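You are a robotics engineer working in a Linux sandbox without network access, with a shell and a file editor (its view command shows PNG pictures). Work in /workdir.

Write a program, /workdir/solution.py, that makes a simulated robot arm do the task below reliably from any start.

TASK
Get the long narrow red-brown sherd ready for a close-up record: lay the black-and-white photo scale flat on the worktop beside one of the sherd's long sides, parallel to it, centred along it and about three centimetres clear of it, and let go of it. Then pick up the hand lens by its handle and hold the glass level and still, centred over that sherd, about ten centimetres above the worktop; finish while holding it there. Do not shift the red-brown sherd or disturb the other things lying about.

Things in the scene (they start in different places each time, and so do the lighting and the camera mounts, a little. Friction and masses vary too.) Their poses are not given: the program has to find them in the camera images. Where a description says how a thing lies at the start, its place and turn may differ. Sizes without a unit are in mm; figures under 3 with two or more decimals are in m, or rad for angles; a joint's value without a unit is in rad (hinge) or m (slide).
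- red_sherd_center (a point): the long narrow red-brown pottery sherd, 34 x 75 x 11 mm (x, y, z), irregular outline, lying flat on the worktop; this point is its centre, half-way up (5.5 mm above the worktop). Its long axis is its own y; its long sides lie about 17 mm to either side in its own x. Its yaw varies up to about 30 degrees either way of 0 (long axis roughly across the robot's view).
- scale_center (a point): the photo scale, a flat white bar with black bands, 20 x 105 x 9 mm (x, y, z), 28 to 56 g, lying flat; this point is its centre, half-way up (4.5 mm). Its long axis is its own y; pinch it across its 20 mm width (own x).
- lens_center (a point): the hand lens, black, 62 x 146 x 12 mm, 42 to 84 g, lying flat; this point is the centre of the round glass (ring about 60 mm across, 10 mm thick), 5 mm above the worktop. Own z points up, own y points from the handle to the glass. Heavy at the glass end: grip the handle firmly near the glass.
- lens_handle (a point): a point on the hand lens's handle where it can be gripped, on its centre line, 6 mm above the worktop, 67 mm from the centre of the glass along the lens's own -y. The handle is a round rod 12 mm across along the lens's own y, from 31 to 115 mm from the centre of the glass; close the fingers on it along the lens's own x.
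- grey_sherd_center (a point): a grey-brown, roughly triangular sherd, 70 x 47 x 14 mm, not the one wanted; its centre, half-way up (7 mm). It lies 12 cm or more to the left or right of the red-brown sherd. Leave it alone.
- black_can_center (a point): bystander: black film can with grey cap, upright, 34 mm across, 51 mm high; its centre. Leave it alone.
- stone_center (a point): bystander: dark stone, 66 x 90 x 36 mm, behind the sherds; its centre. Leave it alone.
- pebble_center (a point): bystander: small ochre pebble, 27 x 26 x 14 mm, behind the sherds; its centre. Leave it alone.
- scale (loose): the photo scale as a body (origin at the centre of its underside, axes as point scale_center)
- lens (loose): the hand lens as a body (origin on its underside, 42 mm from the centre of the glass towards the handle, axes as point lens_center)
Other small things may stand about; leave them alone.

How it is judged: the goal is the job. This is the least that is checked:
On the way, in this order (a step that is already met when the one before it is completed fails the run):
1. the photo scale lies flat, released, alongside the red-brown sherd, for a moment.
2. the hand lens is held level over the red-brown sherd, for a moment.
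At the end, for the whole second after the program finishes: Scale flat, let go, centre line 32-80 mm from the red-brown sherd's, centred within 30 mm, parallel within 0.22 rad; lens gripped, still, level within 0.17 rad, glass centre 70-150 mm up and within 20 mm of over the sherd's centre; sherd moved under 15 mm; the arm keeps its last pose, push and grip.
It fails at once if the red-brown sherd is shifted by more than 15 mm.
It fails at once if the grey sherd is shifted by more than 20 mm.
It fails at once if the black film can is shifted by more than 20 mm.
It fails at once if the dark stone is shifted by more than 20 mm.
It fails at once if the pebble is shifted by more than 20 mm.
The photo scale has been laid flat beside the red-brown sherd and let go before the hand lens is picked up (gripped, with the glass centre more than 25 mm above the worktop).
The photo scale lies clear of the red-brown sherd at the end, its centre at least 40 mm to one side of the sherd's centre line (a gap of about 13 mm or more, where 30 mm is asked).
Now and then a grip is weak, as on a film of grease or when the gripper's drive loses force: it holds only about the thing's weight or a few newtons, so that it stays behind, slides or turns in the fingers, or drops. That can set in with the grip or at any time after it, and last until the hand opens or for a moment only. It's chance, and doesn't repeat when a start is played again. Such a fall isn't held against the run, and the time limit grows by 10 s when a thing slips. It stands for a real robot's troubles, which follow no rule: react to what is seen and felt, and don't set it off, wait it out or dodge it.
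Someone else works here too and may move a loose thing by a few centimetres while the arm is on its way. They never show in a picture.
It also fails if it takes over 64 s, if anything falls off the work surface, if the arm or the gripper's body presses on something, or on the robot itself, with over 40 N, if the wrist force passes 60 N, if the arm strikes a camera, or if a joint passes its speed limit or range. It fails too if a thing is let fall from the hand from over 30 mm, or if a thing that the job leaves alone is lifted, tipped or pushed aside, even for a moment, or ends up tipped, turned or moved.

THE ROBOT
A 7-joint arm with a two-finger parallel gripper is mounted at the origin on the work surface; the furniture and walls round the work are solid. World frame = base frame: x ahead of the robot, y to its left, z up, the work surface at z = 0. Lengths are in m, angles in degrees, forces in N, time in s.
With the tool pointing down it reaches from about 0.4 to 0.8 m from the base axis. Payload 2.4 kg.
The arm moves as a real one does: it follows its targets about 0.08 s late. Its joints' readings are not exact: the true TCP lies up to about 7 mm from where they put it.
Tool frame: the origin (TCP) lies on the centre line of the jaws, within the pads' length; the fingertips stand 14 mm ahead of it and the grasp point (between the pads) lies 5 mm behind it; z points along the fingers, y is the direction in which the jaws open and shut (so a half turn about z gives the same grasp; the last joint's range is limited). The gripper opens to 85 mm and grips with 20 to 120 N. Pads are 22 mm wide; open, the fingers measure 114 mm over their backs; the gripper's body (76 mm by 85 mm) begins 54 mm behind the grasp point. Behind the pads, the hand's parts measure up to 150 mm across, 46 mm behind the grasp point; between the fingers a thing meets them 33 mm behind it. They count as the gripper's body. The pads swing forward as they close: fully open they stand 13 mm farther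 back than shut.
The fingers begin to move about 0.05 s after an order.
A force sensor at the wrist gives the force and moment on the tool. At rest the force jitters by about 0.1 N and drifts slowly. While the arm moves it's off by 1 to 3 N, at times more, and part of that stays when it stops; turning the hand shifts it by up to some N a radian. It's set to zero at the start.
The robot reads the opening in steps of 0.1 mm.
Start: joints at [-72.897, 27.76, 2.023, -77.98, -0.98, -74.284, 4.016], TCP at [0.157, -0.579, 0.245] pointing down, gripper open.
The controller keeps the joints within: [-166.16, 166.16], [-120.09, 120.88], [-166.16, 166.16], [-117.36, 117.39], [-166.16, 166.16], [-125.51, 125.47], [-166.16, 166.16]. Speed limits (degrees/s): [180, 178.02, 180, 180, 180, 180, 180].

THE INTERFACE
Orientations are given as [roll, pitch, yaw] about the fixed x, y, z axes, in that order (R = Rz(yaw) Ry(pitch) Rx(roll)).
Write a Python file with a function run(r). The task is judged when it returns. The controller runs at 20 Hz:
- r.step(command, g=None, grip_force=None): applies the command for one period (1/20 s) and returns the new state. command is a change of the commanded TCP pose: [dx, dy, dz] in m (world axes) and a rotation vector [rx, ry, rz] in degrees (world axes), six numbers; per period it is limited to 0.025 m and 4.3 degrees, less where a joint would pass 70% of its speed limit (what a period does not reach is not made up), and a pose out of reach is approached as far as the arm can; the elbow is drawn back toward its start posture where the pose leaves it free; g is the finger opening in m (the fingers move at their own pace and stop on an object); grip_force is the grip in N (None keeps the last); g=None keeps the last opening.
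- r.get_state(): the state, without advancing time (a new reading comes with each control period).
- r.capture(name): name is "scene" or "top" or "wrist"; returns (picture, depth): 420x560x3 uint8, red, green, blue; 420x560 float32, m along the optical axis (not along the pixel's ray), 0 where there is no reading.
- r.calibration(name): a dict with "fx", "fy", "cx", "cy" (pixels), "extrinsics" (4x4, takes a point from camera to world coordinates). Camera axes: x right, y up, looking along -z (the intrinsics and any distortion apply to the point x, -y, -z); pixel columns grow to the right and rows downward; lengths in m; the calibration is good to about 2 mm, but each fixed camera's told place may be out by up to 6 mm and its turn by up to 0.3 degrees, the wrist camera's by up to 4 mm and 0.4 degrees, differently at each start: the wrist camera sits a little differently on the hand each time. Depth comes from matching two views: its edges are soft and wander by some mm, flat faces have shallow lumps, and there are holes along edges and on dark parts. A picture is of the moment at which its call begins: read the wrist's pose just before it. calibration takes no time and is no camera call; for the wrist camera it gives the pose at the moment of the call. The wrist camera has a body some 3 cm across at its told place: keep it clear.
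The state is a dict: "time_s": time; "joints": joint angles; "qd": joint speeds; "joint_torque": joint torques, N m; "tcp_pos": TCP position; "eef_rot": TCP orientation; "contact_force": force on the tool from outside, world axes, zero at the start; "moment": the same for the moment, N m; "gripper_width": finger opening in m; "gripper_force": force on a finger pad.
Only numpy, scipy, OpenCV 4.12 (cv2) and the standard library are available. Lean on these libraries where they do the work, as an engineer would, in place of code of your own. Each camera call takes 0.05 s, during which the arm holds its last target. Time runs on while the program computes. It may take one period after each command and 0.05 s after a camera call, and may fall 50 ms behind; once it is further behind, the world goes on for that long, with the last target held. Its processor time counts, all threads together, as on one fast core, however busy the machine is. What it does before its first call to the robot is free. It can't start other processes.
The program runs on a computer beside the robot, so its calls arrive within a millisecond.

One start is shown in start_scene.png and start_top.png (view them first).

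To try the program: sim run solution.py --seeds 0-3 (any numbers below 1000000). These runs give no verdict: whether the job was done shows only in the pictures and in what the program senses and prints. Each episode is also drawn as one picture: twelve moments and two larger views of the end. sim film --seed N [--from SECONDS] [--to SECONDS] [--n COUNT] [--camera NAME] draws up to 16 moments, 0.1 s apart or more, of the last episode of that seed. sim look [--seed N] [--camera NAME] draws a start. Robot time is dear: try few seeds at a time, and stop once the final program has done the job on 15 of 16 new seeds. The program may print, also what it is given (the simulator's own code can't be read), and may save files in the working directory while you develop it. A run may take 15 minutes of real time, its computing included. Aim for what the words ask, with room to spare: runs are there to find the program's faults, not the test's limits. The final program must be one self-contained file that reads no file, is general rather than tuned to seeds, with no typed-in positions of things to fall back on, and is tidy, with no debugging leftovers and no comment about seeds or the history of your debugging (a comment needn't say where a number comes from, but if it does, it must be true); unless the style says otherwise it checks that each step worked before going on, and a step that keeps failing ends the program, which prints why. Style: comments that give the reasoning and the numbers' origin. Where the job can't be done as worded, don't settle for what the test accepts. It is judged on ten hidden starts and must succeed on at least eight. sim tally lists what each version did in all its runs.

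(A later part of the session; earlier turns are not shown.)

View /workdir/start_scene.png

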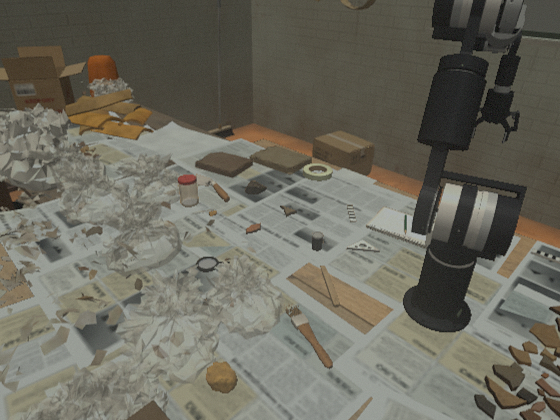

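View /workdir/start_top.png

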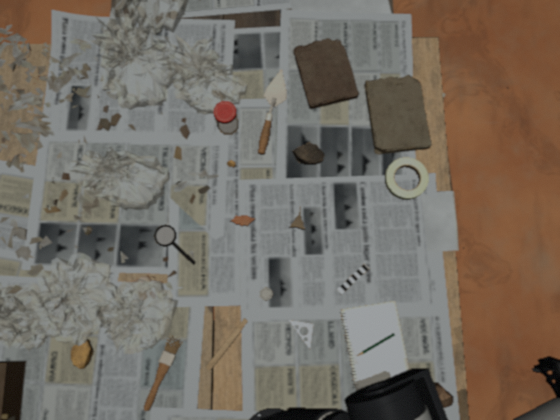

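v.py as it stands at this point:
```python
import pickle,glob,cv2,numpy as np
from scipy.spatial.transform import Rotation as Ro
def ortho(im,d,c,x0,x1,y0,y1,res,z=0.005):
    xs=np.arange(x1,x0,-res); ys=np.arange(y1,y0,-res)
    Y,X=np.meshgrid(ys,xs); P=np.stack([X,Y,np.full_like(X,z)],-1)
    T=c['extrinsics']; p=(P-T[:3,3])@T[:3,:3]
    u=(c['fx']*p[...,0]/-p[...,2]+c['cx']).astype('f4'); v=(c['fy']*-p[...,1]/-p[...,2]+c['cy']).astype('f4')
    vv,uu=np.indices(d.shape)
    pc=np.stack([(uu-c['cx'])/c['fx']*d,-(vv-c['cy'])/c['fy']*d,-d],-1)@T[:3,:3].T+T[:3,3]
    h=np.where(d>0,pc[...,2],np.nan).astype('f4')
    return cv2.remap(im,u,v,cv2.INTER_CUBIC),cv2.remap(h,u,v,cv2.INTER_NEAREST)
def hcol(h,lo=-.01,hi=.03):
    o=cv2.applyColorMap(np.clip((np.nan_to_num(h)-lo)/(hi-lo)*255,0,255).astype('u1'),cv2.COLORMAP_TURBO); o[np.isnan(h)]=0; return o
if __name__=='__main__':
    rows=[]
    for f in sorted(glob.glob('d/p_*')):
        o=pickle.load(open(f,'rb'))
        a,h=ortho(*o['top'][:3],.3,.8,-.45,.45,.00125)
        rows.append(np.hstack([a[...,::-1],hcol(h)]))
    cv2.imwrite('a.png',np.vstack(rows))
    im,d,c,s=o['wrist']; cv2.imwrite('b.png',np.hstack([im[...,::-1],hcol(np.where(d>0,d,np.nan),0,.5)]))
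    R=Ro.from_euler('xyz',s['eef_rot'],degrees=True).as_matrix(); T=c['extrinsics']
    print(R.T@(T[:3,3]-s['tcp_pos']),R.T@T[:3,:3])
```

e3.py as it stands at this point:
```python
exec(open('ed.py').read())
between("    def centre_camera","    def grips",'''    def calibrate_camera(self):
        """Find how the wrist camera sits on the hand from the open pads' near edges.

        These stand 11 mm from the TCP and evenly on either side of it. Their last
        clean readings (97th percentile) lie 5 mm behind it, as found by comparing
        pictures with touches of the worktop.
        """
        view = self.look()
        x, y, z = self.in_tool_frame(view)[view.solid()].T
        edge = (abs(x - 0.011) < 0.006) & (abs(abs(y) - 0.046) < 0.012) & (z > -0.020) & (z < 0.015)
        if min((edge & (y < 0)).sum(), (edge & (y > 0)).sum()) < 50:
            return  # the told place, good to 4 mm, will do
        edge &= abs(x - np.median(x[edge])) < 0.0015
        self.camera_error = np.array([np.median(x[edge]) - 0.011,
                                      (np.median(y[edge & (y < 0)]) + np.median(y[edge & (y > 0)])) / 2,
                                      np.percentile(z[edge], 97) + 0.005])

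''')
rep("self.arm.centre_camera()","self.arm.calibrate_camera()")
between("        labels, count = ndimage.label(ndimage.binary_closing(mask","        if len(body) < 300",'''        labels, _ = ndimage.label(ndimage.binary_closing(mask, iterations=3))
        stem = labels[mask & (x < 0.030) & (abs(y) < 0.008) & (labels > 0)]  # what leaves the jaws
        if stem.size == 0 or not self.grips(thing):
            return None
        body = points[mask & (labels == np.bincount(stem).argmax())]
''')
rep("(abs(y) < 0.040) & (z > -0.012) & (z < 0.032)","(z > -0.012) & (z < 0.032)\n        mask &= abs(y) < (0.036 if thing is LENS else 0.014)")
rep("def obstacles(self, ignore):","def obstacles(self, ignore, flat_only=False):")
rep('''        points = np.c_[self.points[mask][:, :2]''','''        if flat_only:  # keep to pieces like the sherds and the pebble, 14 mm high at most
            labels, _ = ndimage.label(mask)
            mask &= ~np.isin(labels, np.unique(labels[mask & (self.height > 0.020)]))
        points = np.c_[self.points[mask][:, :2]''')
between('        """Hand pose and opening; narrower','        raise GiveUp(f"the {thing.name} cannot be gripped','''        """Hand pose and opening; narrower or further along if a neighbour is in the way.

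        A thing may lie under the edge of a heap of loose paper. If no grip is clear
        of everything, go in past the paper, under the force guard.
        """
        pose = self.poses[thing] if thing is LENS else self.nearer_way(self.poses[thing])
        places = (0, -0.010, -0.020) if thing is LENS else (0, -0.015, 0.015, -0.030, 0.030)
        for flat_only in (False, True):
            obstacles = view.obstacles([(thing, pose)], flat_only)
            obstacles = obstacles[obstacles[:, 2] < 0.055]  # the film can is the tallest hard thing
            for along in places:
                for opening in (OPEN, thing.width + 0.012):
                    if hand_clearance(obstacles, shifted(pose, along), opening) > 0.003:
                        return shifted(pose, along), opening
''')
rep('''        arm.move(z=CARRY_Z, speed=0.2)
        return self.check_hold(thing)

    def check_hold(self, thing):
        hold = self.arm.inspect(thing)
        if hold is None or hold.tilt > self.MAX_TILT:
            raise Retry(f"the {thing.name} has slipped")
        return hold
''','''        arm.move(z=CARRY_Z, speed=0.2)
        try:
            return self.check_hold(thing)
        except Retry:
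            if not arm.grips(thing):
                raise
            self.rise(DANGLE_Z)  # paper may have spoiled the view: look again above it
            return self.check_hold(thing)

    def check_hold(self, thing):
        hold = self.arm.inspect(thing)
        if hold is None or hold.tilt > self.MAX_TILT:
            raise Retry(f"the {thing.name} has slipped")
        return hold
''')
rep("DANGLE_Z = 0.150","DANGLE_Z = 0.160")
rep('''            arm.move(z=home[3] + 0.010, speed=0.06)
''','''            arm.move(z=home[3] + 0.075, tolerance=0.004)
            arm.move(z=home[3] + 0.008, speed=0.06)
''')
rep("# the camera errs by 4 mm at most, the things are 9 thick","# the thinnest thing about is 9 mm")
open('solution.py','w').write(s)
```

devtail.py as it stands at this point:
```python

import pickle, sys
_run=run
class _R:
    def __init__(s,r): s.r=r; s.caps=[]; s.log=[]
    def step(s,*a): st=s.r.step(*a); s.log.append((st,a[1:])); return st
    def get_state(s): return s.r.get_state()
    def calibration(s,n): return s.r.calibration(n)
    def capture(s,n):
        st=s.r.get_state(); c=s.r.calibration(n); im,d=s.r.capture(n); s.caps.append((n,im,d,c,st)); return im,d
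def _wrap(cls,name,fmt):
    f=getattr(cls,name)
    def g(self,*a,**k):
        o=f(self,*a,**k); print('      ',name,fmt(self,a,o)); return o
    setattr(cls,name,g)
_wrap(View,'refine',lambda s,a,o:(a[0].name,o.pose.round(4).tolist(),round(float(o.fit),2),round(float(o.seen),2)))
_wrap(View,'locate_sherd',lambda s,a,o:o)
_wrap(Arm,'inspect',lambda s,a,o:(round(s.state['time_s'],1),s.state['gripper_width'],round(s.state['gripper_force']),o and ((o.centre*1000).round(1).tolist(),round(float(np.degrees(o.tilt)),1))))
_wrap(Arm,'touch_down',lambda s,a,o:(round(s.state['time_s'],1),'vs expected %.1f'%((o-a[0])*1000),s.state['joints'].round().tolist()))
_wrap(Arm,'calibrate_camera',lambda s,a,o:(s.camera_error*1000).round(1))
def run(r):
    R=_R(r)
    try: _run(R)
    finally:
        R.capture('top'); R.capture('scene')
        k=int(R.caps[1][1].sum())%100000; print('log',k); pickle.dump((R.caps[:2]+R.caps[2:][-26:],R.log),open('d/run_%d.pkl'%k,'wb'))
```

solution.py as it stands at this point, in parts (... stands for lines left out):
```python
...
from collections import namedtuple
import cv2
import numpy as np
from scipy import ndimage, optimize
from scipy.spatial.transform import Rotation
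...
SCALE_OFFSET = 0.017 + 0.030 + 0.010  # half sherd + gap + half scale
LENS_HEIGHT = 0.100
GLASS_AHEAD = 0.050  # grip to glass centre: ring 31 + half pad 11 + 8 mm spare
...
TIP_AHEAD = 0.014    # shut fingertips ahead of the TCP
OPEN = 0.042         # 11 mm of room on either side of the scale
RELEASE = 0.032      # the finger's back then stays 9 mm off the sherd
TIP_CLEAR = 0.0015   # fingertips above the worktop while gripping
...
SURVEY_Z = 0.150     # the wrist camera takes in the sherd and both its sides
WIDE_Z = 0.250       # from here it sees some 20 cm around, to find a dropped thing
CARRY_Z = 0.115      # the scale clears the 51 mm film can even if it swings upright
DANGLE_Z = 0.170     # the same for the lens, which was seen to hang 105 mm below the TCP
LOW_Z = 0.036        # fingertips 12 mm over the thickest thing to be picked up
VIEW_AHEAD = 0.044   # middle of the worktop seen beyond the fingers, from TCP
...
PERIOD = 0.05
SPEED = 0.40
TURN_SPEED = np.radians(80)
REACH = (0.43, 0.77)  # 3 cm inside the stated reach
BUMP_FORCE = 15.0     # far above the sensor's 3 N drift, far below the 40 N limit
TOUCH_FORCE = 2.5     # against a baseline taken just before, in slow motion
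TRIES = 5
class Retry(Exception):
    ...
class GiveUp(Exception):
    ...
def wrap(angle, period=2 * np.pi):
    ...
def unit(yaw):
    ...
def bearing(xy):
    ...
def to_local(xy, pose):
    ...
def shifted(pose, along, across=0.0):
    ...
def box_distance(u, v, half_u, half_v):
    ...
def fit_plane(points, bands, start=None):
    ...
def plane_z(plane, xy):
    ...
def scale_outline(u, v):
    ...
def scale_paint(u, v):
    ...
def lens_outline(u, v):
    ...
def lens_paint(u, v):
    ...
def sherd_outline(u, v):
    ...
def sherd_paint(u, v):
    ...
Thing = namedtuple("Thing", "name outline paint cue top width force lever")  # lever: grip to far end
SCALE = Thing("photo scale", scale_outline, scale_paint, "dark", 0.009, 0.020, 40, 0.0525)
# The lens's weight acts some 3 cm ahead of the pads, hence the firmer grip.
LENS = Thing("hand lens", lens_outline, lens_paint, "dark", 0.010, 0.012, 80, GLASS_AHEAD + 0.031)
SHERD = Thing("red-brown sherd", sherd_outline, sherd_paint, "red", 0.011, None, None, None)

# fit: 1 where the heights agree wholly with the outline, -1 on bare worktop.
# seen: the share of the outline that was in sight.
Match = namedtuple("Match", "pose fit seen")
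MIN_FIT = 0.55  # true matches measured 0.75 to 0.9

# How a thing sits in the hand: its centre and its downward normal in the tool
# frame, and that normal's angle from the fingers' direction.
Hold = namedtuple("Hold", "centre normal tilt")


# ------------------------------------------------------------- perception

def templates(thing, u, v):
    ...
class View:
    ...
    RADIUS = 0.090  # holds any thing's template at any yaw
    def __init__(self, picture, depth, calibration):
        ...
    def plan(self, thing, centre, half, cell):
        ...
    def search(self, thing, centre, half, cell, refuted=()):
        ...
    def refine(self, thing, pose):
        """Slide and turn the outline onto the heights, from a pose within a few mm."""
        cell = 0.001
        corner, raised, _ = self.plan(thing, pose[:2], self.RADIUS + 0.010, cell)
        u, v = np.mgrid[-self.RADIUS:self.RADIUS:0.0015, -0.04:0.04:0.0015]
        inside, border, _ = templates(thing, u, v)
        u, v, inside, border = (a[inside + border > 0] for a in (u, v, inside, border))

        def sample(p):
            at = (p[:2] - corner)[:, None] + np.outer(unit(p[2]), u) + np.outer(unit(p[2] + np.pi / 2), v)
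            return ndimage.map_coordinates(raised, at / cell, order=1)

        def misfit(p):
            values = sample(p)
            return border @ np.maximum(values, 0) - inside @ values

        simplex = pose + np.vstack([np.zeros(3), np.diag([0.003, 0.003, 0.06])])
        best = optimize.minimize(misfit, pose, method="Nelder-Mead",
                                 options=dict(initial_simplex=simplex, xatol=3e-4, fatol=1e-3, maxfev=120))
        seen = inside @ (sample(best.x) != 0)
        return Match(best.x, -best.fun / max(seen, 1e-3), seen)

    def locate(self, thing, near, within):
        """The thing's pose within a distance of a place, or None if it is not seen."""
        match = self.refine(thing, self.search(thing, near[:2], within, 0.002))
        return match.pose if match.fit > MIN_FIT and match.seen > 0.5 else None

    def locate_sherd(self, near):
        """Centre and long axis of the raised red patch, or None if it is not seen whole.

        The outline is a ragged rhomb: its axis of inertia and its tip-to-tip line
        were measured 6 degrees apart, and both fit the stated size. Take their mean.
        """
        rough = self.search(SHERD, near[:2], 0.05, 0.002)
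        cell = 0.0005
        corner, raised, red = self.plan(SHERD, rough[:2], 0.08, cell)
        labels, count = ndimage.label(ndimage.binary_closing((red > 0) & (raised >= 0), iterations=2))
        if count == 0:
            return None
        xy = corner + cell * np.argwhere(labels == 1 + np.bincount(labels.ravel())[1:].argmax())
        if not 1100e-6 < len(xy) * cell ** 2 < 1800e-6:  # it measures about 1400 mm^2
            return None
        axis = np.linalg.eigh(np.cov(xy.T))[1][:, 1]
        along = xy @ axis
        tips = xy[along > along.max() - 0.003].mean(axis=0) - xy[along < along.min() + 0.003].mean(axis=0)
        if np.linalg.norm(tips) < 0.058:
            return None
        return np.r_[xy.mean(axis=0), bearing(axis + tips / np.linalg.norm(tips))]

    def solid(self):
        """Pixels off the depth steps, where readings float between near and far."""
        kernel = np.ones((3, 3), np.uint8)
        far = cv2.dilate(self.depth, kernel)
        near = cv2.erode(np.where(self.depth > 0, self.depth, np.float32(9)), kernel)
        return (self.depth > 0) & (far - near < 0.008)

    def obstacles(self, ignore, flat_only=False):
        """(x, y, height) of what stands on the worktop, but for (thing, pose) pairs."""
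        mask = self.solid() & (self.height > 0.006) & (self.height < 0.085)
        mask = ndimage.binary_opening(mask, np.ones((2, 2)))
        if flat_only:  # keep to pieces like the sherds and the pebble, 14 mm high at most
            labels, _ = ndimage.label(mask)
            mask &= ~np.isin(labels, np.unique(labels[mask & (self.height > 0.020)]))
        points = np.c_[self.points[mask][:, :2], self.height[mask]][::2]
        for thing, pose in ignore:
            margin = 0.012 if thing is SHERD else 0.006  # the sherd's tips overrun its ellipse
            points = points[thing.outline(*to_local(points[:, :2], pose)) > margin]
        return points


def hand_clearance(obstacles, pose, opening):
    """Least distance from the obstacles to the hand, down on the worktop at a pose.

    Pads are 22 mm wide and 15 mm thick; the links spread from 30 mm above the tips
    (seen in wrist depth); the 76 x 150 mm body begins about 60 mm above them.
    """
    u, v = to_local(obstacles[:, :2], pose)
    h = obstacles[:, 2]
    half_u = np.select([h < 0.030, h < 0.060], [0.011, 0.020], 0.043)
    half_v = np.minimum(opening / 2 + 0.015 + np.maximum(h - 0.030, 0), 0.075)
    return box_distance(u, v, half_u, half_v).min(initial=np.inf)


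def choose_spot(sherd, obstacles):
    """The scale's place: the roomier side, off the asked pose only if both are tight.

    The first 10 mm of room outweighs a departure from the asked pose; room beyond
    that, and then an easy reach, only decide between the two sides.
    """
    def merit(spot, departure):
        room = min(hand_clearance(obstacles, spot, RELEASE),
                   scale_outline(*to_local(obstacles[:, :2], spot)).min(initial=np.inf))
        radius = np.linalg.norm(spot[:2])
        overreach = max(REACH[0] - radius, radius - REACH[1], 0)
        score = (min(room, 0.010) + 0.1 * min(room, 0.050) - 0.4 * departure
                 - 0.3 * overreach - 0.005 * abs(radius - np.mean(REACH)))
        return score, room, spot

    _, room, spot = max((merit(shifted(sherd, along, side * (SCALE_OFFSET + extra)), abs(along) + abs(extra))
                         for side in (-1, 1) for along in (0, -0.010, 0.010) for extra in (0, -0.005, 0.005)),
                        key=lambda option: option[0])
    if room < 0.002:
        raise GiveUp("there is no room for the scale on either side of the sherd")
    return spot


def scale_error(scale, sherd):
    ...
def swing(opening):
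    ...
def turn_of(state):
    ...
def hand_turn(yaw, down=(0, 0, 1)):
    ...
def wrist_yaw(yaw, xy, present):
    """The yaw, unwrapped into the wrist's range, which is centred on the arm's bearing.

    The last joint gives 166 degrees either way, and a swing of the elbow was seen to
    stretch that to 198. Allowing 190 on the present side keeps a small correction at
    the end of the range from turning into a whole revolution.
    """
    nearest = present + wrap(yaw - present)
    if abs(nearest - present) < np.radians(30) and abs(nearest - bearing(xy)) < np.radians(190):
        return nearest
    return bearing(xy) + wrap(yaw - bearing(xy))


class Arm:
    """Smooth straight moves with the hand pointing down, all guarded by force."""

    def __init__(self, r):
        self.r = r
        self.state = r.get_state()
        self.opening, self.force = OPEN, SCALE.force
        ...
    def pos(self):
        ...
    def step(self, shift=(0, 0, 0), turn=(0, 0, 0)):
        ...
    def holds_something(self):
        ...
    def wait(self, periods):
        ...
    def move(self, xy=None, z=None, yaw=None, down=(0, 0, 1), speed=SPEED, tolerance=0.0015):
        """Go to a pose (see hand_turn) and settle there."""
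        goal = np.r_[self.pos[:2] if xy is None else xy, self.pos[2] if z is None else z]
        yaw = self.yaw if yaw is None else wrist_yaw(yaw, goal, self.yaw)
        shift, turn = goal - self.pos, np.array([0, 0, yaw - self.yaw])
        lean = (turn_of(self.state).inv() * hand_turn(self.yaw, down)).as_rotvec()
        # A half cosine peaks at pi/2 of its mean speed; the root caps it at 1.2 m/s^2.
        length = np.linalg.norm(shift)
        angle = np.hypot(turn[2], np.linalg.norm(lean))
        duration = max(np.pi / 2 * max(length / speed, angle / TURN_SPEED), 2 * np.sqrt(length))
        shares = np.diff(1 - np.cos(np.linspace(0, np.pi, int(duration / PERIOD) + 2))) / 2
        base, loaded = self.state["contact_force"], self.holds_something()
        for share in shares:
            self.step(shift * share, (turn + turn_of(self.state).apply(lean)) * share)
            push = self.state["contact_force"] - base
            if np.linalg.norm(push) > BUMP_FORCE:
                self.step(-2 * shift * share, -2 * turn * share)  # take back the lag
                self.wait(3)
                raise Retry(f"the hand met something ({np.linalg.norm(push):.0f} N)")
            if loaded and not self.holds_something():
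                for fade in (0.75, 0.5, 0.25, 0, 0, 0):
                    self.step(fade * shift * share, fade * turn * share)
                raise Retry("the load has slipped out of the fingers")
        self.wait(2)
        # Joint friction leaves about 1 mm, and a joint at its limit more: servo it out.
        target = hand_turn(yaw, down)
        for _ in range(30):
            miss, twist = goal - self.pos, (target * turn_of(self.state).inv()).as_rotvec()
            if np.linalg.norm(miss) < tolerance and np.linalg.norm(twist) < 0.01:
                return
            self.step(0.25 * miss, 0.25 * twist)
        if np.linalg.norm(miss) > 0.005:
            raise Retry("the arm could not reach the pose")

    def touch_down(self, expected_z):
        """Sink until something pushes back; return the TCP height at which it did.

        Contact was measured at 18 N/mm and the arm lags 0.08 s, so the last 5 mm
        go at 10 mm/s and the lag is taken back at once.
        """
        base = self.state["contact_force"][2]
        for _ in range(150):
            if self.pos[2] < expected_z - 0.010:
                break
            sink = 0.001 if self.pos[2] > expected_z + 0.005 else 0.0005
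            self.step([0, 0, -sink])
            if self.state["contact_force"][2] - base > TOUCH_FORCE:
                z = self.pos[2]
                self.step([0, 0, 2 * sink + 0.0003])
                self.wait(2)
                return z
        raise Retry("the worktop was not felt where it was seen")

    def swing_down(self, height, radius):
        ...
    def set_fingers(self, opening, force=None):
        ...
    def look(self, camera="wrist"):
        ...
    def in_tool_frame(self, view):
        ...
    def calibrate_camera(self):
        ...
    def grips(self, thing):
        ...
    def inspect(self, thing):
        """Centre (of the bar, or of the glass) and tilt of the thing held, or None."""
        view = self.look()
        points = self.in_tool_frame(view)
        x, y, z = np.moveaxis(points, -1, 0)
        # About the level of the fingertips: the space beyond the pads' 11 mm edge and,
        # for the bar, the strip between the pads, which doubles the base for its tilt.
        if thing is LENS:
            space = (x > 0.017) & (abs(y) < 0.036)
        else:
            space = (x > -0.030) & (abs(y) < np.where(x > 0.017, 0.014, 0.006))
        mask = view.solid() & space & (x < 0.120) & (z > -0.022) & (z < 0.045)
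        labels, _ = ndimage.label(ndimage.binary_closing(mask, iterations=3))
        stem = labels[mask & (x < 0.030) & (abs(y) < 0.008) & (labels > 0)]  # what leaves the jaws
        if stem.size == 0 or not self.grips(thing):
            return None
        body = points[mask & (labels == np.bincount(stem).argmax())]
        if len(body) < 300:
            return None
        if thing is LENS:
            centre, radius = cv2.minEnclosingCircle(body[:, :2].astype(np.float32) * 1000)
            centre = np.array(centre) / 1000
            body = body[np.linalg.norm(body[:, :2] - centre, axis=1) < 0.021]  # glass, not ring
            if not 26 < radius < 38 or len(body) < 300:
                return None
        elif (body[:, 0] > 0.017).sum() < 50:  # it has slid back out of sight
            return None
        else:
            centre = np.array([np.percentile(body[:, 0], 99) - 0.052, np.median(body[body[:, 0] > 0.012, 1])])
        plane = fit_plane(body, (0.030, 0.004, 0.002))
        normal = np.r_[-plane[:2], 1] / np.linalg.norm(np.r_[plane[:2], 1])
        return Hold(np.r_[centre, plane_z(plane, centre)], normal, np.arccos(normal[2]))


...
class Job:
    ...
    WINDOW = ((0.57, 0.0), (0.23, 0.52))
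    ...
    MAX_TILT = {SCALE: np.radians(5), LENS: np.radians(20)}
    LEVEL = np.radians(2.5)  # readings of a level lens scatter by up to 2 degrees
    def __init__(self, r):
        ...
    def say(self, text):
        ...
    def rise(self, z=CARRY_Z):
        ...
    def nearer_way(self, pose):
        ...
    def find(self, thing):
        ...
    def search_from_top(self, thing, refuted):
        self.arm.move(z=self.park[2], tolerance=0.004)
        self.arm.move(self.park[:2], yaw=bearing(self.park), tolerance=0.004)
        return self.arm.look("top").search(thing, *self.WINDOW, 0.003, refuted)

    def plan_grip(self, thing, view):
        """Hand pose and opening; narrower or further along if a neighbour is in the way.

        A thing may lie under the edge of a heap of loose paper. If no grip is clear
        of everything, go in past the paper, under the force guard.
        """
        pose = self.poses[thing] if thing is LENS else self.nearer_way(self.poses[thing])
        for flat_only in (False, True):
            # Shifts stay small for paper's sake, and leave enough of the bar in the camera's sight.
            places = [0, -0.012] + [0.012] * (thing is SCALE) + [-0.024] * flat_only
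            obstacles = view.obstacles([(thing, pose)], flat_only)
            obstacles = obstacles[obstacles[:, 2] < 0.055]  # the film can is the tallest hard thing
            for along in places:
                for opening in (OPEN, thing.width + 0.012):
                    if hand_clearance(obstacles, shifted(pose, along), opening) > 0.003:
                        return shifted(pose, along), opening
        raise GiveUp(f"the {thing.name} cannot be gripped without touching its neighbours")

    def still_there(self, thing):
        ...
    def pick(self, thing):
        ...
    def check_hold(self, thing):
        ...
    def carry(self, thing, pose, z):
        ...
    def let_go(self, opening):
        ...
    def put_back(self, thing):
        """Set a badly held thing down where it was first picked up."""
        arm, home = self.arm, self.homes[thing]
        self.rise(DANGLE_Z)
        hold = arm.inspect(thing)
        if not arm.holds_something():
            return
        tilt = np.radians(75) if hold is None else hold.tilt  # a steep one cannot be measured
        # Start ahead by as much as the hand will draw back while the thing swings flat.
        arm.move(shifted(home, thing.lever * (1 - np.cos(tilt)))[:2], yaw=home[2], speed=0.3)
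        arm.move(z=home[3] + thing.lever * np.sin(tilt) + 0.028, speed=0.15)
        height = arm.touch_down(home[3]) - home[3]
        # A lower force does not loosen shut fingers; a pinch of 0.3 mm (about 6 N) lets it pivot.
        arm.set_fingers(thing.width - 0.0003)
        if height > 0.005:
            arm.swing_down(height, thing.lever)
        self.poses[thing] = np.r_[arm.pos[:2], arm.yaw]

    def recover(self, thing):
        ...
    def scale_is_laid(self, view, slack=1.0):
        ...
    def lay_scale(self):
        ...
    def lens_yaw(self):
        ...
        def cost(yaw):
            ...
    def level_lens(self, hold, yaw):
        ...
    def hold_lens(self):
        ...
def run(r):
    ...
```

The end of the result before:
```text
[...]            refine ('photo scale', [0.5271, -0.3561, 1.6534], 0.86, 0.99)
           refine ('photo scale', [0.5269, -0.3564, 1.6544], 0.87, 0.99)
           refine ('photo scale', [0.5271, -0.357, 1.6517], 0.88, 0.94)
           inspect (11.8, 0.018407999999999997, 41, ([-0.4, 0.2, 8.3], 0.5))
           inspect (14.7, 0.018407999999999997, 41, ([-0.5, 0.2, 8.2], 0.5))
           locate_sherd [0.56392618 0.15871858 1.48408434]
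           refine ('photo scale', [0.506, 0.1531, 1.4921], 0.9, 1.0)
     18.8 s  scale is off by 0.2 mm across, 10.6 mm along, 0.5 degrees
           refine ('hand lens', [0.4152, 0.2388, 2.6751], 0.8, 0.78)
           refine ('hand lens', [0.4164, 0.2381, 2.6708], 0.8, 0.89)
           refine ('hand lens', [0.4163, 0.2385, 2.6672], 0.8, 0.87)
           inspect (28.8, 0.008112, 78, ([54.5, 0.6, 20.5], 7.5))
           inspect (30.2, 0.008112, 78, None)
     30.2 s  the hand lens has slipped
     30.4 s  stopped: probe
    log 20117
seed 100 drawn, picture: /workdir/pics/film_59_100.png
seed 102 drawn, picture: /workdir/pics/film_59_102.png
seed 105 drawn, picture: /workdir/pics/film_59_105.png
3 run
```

```bash
cd /workdir; cat > t4.py <<'E'
from v import *
import solution as S
from scipy import ndimage
caps,log=pickle.load(open('d/run_20117.pkl','rb')); A=[]
for n,im,d,c,st in caps[-6:-2]:
    W=S.View(im,d,c); P=(W.points-st['tcp_pos'])@S.turn_of(st).as_matrix(); x,y,z=np.moveaxis(P,-1,0); y=y-.003
    mask=W.solid()&(x>.017)&(abs(y)<.036)&(x<.12)&(z>-.022)&(z<.045); print(st['time_s'],st['tcp_pos'],st['eef_rot'])
    h=hcol(z,-.02,.05); h[~mask]//=3; A.append(np.vstack([im[...,::-1],h])[:,100:520])
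B=[]
for k,i in ((42029,2),(10990,3),(10990,4)):
    caps,log=pickle.load(open(f'd/run_{k}.pkl','rb')); n,im,d,c,st=caps[i]; W=S.View(im,d,c); B.append(np.vstack([im[...,::-1],hcol(W.height,0,.1)]))
cv2.imwrite('a.png',np.vstack([np.hstack(A),np.hstack(B)]))
E
python3 t4.py
```

View /workdir/a.png

```text
25.1667 [0.42553336 0.23317931 0.03547845] [-1.79982524e+02 -5.84393134e-02  1.53257123e+02]
27.0167 [0.42664907 0.23391192 0.01482961] [-1.79980622e+02 -1.69650596e-02  1.53238168e+02]
28.7667 [0.42664191 0.233871   0.17001099] [1.79986412e+02 3.65962314e-03 1.53236263e+02]
30.1667 [0.60921746 0.12778175 0.16922058] [-1.79950896e+02 -5.41874438e-02  1.45702420e+02]
```

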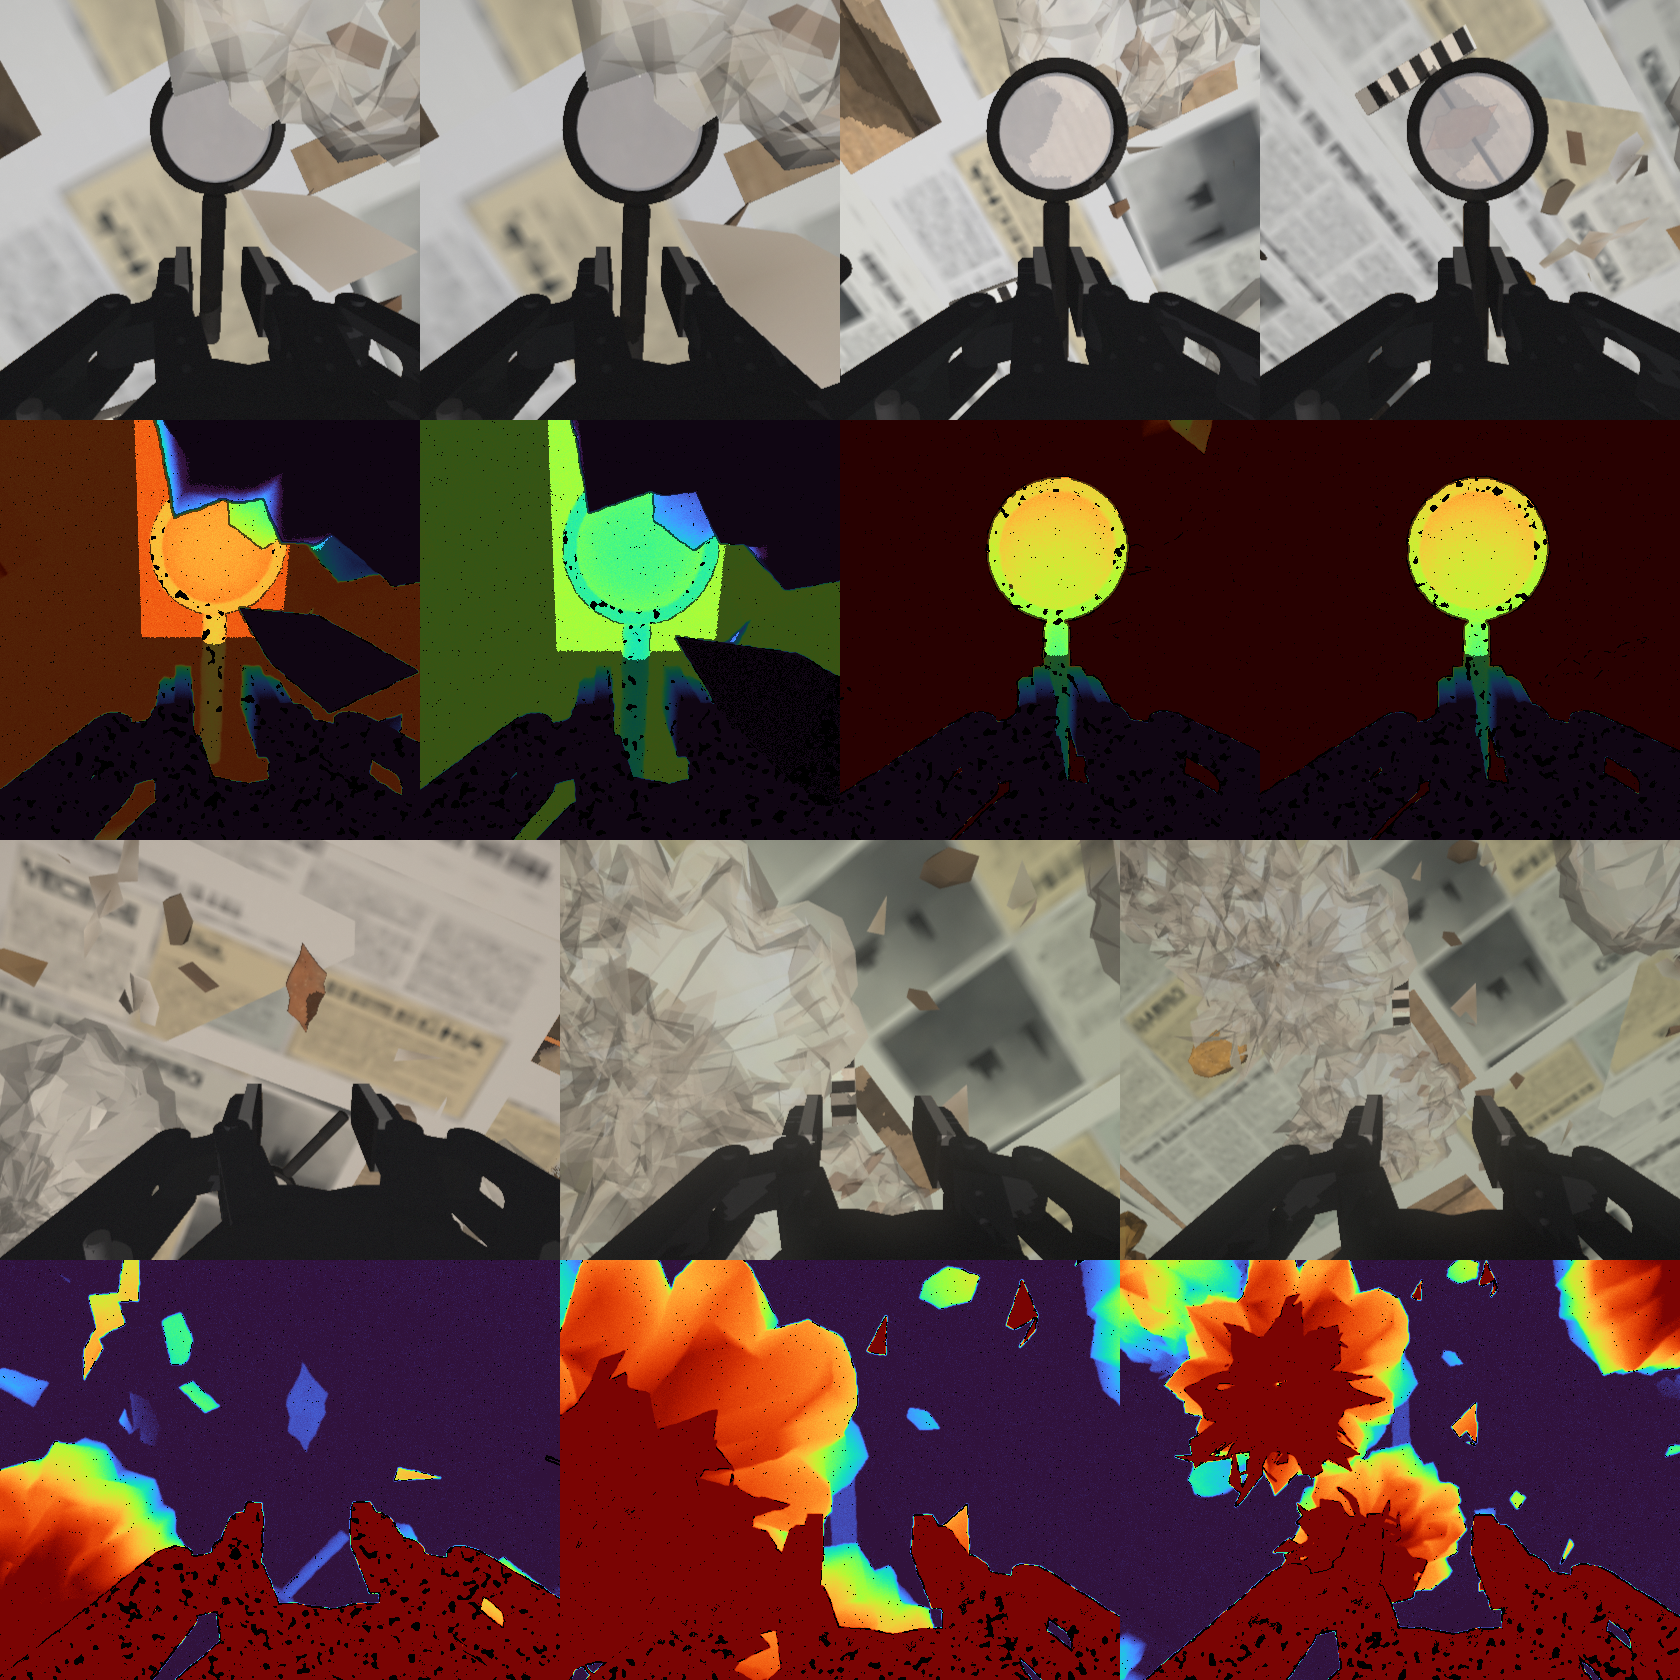

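```bash
cd /workdir; cat > e10.py <<'E'
exec(open('ed.py').read())
# partial visibility
rep('''# seen: the share of the outline that was in sight.
Match = namedtuple("Match", "pose fit seen")''','''# contrast: 2 for a perfect colour pattern, 0 for none.
# seen: the share of the outline that was in sight; fit and contrast refer to that part.
Match = namedtuple("Match", "pose fit contrast seen")''')
between("        corner, raised, _ = self.plan(thing, pose[:2]","    def locate_sherd",'''        corner, raised, cue = self.plan(thing, pose[:2], self.RADIUS + 0.010, cell)
        u, v = np.mgrid[-self.RADIUS:self.RADIUS:0.0015, -0.04:0.04:0.0015]
        inside, border, paint = templates(thing, u, v)
        u, v, inside, border, paint = (a[inside + border > 0] for a in (u, v, inside, border, paint))

        def measure(p):
            at = (p[:2] - corner)[:, None] + np.outer(unit(p[2]), u) + np.outer(unit(p[2] + np.pi / 2), v)
            heights, colours = (ndimage.map_coordinates(m, at / cell, order=1) for m in (raised, cue))
            return inside @ heights - border @ np.maximum(heights, 0), paint @ colours, inside @ (heights != 0)

        # Colour has a small say: it keeps a bar whose ends are hidden from sliding.
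        simplex = pose + np.vstack([np.zeros(3), np.diag([0.003, 0.003, 0.06])])
        best = optimize.minimize(lambda p: -np.dot(measure(p), (1, 0.2, 0)), pose, method="Nelder-Mead",
                                 options=dict(initial_simplex=simplex, xatol=3e-4, fatol=1e-3, maxfev=120)).x
        fit, contrast, seen = measure(best)
        return Match(best, fit / max(seen, 1e-3), contrast / max(seen, 1e-3), seen)

    def locate(self, thing, near, within):
        """The thing's pose within a distance of a place, or None if it is not seen.

        When paper hides much of it, the shape proves little and its colours must show too.
        """
        match = self.refine(thing, self.search(thing, near[:2], within, 0.002))
        convincing = match.seen > 0.7 or (match.seen > 0.18 and match.contrast > 0.6)
        return match.pose if convincing and match.fit > MIN_FIT else None

''')
rep("onto the heights, from","onto the picture, from")
rep("it measures about 1400 mm^2","it measures about 1350 mm^2")
# paper or hard
between("    def obstacles(","def hand_clearance",'''    def obstacles(self, ignore):
        """Points (x, y, height) of what stands about, but for (thing, pose) pairs.

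        Each joined-up surface is sorted. Paper is what rises above the film can, the
        tallest hard thing, or a scrap: off the worktop and smaller than the can's
        900 mm^2 cap. Flat are pieces like the sherds and the pebble, 14 mm at most.
        """
        mask = ndimage.binary_opening(self.solid() & (self.height > 0.006), np.ones((2, 2)))
        labels, count = ndimage.label(mask)
        labels, heights = labels[mask], self.height[mask]
        index = np.arange(count + 1)
        top, bottom = (f(heights, labels, index) for f in (ndimage.maximum, ndimage.minimum))
        area = np.bincount(labels, (self.depth[mask] / self.cal["fx"]) ** 2, count + 1)
        paper = ((top > 0.060) | ((bottom > 0.015) & (area < 600e-6)))[labels]
        flat = (top < 0.020)[labels]
        points = np.c_[self.points[mask][:, :2], heights]
        keep = heights < 0.085  # higher up are the robot's own fingers
        for thing, pose in ignore:
            margin = 0.012 if thing is SHERD else 0.006  # the sherd's tips overrun its ellipse
            keep &= thing.outline(*to_local(points[:, :2], pose)) > margin
        return Obstacles(points[keep & ~paper][::2], points[keep & flat][::2], points[keep & paper][::8])


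''')
rep("\n# How a thing sits in the hand",'''Obstacles = namedtuple("Obstacles", "hard flat paper")  # hard includes flat

# How a thing sits in the hand''')
between("    The first 10 mm of room","    _, room, spot = max",'''    The first 10 mm of room from hard things outweighs a departure from the asked
    pose. More room than that, room from paper and an easy reach only decide the side.
    """
    def room_from(points, spot):
        return min(hand_clearance(points, spot, RELEASE),
                   scale_outline(*to_local(points[:, :2], spot)).min(initial=np.inf))

    def merit(spot, departure):
        room, paper_room = room_from(obstacles.hard, spot), room_from(obstacles.paper, spot)
        radius = np.linalg.norm(spot[:2])
        overreach = max(REACH[0] - radius, radius - REACH[1], 0)
        score = (min(room, 0.010) - 0.4 * departure + 0.1 * min(room, paper_room, 0.050)
                 - 0.3 * overreach - 0.005 * abs(radius - np.mean(REACH)))
        return score, room, spot

''')
between("        A thing may lie under the edge","            for along in places",'''        A thing may lie under the edge of a heap of loose paper, which the hand has to go
        in past, under the force guard. Part of a heap can pass for something hard, so
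        the last resort is to keep clear of the flat pieces only.
        """
        pose = self.poses[thing] if thing is LENS else self.nearer_way(self.poses[thing])
        around = view.obstacles([(thing, pose)])
        # Not towards the lens's ring, nor so far forward that the camera loses the bar's end.
        shifts = [0, -0.012] if thing is LENS else [0, -0.012, 0.012]
        for obstacles, places in ((around.hard, shifts), (around.flat, shifts + [-0.024])):
''')
# glass centre
between("            centre, radius = cv2.minEnc","                return None\n        elif",'''            # The glass is the largest circle within the outline, drawn at 1 mm a cell.
            cells = np.zeros((130, 90), bool)
            cells[tuple((body[:, :2] * 1000 + (0.5, 45.5)).astype(int).T)] = True
            room = ndimage.distance_transform_edt(
                ndimage.binary_fill_holes(ndimage.binary_closing(cells, iterations=3)))
            centre = (np.argwhere(room > room.max() - 1.5).mean(axis=0) - (0, 45)) / 1000
            body = body[np.linalg.norm(body[:, :2] - centre, axis=1) < 0.021]  # glass, not ring
            if room.max() < 16 or len(body) < 300:  # 30 when level, less when foreshortened
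''')
# arcs
between('        """Go to a pose (see hand_turn)',"        self.wait(2)\n        # Joint friction",'''        """Go to a pose (see hand_turn) and settle there.

        The path curves round the base: a long straight one would cut inside the reach.
        """
        goal = np.r_[self.pos[:2] if xy is None else xy, self.pos[2] if z is None else z]
        yaw = self.yaw if yaw is None else wrist_yaw(yaw, goal, self.yaw)
        turn = np.array([0, 0, yaw - self.yaw])
        lean = (turn_of(self.state).inv() * hand_turn(self.yaw, down)).as_rotvec()
        start, end = (np.array([np.linalg.norm(p[:2]), bearing(p), p[2]]) for p in (self.pos, goal))
        length = np.linalg.norm((end - start) * (1, max(start[0], end[0]), 1))
        angle = np.hypot(turn[2], np.linalg.norm(lean))
        # A half cosine peaks at pi/2 of its mean speed; the root caps it at 1.2 m/s^2.
        duration = max(np.pi / 2 * max(length / speed, angle / TURN_SPEED), 2 * np.sqrt(length))
        progress = (1 - np.cos(np.linspace(0, np.pi, int(duration / PERIOD) + 2))) / 2
        radii, bearings, heights = (start + np.outer(progress, end - start)).T
        path = np.c_[(radii * unit(bearings)).T, heights]
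        base, loaded = self.state["contact_force"], self.holds_something()
        for shift, share in zip(np.diff(path, axis=0), np.diff(progress)):
            self.step(shift, (turn + turn_of(self.state).apply(lean)) * share)
            push = self.state["contact_force"] - base
            if np.linalg.norm(push) > BUMP_FORCE:
                self.step(-2 * shift, -2 * turn * share)  # take back the lag
                self.wait(3)
                raise Retry(f"the hand met something ({np.linalg.norm(push):.0f} N)")
            if loaded and not self.holds_something():
                for fade in (0.75, 0.5, 0.25, 0, 0, 0):
                    self.step(fade * shift, fade * turn * share)
                raise Retry("the load has slipped out of the fingers")
''')
rep("Smooth straight moves","Smooth moves")
between("        tilt = np.radians(75) if","        # A lower force does",'''
        def touch(tilt, expected):
            # Start ahead by as much as the hand will draw back while the thing swings flat.
            arm.move(shifted(home, thing.lever * (1 - np.cos(tilt)))[:2], yaw=home[2], speed=0.3)
            arm.move(z=home[3] + thing.lever * np.sin(tilt) + 0.028, speed=0.15)
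            return arm.touch_down(home[3] + expected) - home[3]

        if hold is not None:
            height = touch(hold.tilt, 0)
        else:  # the camera cannot measure a steep tilt: feel for that first
            try:
                height = touch(np.radians(75), 0.7 * thing.lever)
            except Retry:
                if not arm.holds_something():
                    raise
                height = touch(np.radians(20), 0)
''')
open('solution.py','w').write(s)
E
python3 e10.py; sed -i 's/round(float(o.fit),2),/round(float(o.fit),2),round(float(o.contrast),2),/' devtail.py
cat > t5.py <<'E'
from v import *
import solution as S, time
A=[]
for f in sorted(glob.glob('d/run_*')):
    caps,log=pickle.load(open(f,'rb')); T=S.View(*caps[1][1:4]); g={t:T.search(t,*S.Job.WINDOW,.003) for t in (S.SHERD,S.SCALE,S.LENS)}
    done=False
    for n,im,d,c,st in caps[2:]:
        if n!='wrist': continue
        W=S.View(im,d,c); z=st['tcp_pos'][2]
        if .148<z<.153 and not done and W.locate_sherd(g[S.SHERD]) is not None:
            done=True; p=W.locate_sherd(g[S.SHERD]); t=time.process_time(); o=W.obstacles([(S.SHERD,p),(S.SCALE,W.locate(S.SCALE,p,.1) if W.locate(S.SCALE,p,.1) is not None else g[S.SCALE])]); spot=S.choose_spot(p,o)
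            a,_=ortho(im,d,c,p[0]-.18,p[0]+.1799,p[1]-.18,p[1]+.1799,.001); a=a[...,::-1].copy(); px=lambda q:(int((p[1]+.18-q[1])*1000),int((p[0]+.18-q[0])*1000))
            for pts,col in ((o.paper,(255,200,0)),(o.hard,(0,0,255)),(o.flat,(0,255,0))):
                for q in pts: cv2.circle(a,px(q),0,col)
            cv2.line(a,px(S.shifted(spot,-.052)),px(S.shifted(spot,.052)),(255,0,255),6); A.append(a)
        if z>.1 and st['gripper_width']>.03:
            for t in (S.SCALE,S.LENS):
                if np.linalg.norm(g[t][:2]-st['tcp_pos'][:2])<.06:
                    m=W.refine(t,W.search(t,g[t][:2],.08,.002)); print(f[6:11],t.name,np.round(m[1:],2),end=' | ')
                    t2=S.LENS if t is S.SCALE else S.SCALE; m=W.refine(t2,W.search(t2,g[t][:2],.12,.002)); print('other',np.round(m[1:],2))
        if z>.1 and .006<st['gripper_width']<.01:
            class R:
                get_state=lambda s:st; calibration=lambda s,n:c; capture=lambda s,n:(im,d)
            h=S.Arm(R()).inspect(S.LENS); print('   hold',h and ((h.centre*1000).round(1),np.degrees(h.tilt).round(1)))
while len(A)%4: A.append(A[0]*0)
cv2.imwrite('a.png',np.vstack([np.hstack(A[i:i+4]) for i in range(0,len(A),4)]))
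E
python3 t5.py
```

View /workdir/a.png

```text
10990 photo scale [0.81 1.4  0.48] | other [0.37 0.26 0.31]
10990 photo scale [0.77 1.53 0.48] | other [0.3  0.17 0.41]
12572 photo scale [0.88 1.79 1.  ] | other [-0.86 14.8   0.02]
12572 hand lens [0.77 1.39 0.87] | other [ 0.21 -0.1   0.98]
   hold (array([49.6,  0.8,  8.1]), np.float64(0.4))
   hold (array([49.8,  1. ,  8. ]), np.float64(0.4))
   hold (array([49.6,  1.1,  8. ]), np.float64(0.3))
   hold (array([49.5,  1.2,  8. ]), np.float64(0.2))
19156 photo scale [0.87 1.44 0.98] | other [0.6  0.94 0.13]
19156 hand lens [0.78 1.49 1.  ] | other [0.13 0.31 0.99]
   hold (array([47.3, -2.2, 11.9]), np.float64(0.2))
   hold (array([48.4, -1.6, 11.7]), np.float64(0.5))
   hold (array([48.7, -1.5, 11.7]), np.float64(0.7))
   hold (array([48.8, -1.5, 11.7]), np.float64(0.9))
   hold (array([48.6, -1.6, 11.7]), np.float64(0.8))
   hold (array([48.7, -1.5, 11.7]), np.float64(0.7))
20117 photo scale [0.87 1.34 0.83] | other [-0.04  1.18  0.16]
20117 photo scale [0.86 1.38 0.99] | other [0.77 0.49 0.46]
20117 hand lens [0.81 1.48 0.79] | other [0.12 0.53 0.59]
   hold (array([61.8,  2.7, 22.3]), np.float64(10.5))
   hold (array([61.6,  2.6, 22.3]), np.float64(10.4))
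36840 photo scale [0.88 1.78 1.  ] | other [-0.05  0.47  0.43]
36840 photo scale [0.88 1.74 1.  ] | other [-0.36  4.46  0.05]
36840 hand lens [0.76 1.63 0.99] | other [0.04 0.32 0.99]
   hold (array([48.6, -1.4,  9.9]), np.float64(0.7))
   hold (array([48.6, -1.8,  9.9]), np.float64(0.8))
   hold (array([48.7, -1.5,  9.8]), np.float64(0.7))
   hold (array([48.8, -1.5,  9.9]), np.float64(0.7))
40084 photo scale [0.88 1.74 1.  ] | other [-0.14  0.71  0.37]
40084 hand lens [0.75 1.6  1.  ] | other [0.13 0.21 1.  ]
   hold (array([52.5,  0.1,  9.2]), np.float64(0.1))
   hold (array([50.1, -0.5, 27.3]), np.float64(19.7))
   hold (array([50. , -0.2, 27.2]), np.float64(19.6))
   hold (array([50.1, -0.3, 27.3]), np.float64(19.7))
   hold (array([49.9, -0.2, 27.2]), np.float64(19.7))
45918 photo scale [0.9 1.5 1. ] | other [0.24 0.24 0.78]
45918 hand lens [0.74 1.17 0.84] | other [0.22 0.04 0.99]
45918 hand lens [0.76 1.21 0.82] | other [0.06 0.29 0.99]
   hold (array([49.6, -3.4,  9.7]), np.float64(1.1))
   hold (array([50. , -3.8,  9.8]), np.float64(1.1))
   hold (array([50. , -4. ,  9.8]), np.float64(1.2))
   hold (array([49.9, -3.5,  9.8]), np.float64(1.1))
53677 photo scale [0.89 1.43 1.  ] | other [0.24 0.31 0.92]
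53677 hand lens [0.79 1.4  0.99] | other [0.1 0.3 1. ]
   hold (array([49.2, -2.9, 10.8]), np.float64(0.1))
   hold (array([49.2, -2.7, 10.9]), np.float64(0.2))
   hold (array([49.8, -2.6,  1. ]), np.float64(8.7))
   hold (array([49.5, -2.7,  1. ]), np.float64(8.8))
   hold (array([49.5, -2.7,  1. ]), np.float64(8.8))
   hold (array([49.5, -2.8,  1. ]), np.float64(8.7))
   hold (array([49.5, -2.8,  1. ]), np.float64(8.7))
54496 photo scale [0.88 1.5  1.  ] | other [0.33 1.57 0.1 ]
54496 hand lens [0.75 1.59 1.  ] | other [0.06 0.26 1.  ]
   hold (array([47.5,  0.8,  9.9]), np.float64(0.5))
   hold None
   hold None
54496 hand lens [0.74 1.62 1.  ] | other [0.15 0.12 1.  ]
   hold (array([47.5,  0.8, 10. ]), np.float64(0.5))
   hold (array([47.6,  0.6, 10.1]), np.float64(0.5))
   hold (array([47.6,  0.6, 10. ]), np.float64(0.5))
   hold (array([47.5,  0.8, 10.1]), np.float64(0.5))
   hold (array([47.6,  0.6, 10.1]), np.float64(0.6))
88279 photo scale [0.89 1.61 1.  ] | other [0.45 2.38 0.09]
88279 hand lens [0.72 1.3  0.94] | other [0.09 0.24 1.  ]
   hold (array([50. ,  0. , 15.1]), np.float64(0.8))
   hold (array([49.8,  0. , 15.1]), np.float64(0.8))
   hold (array([50.1,  0.1, 15.1]), np.float64(1.0))
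   hold (array([50. ,  0. , 15.1]), np.float64(0.9))
```

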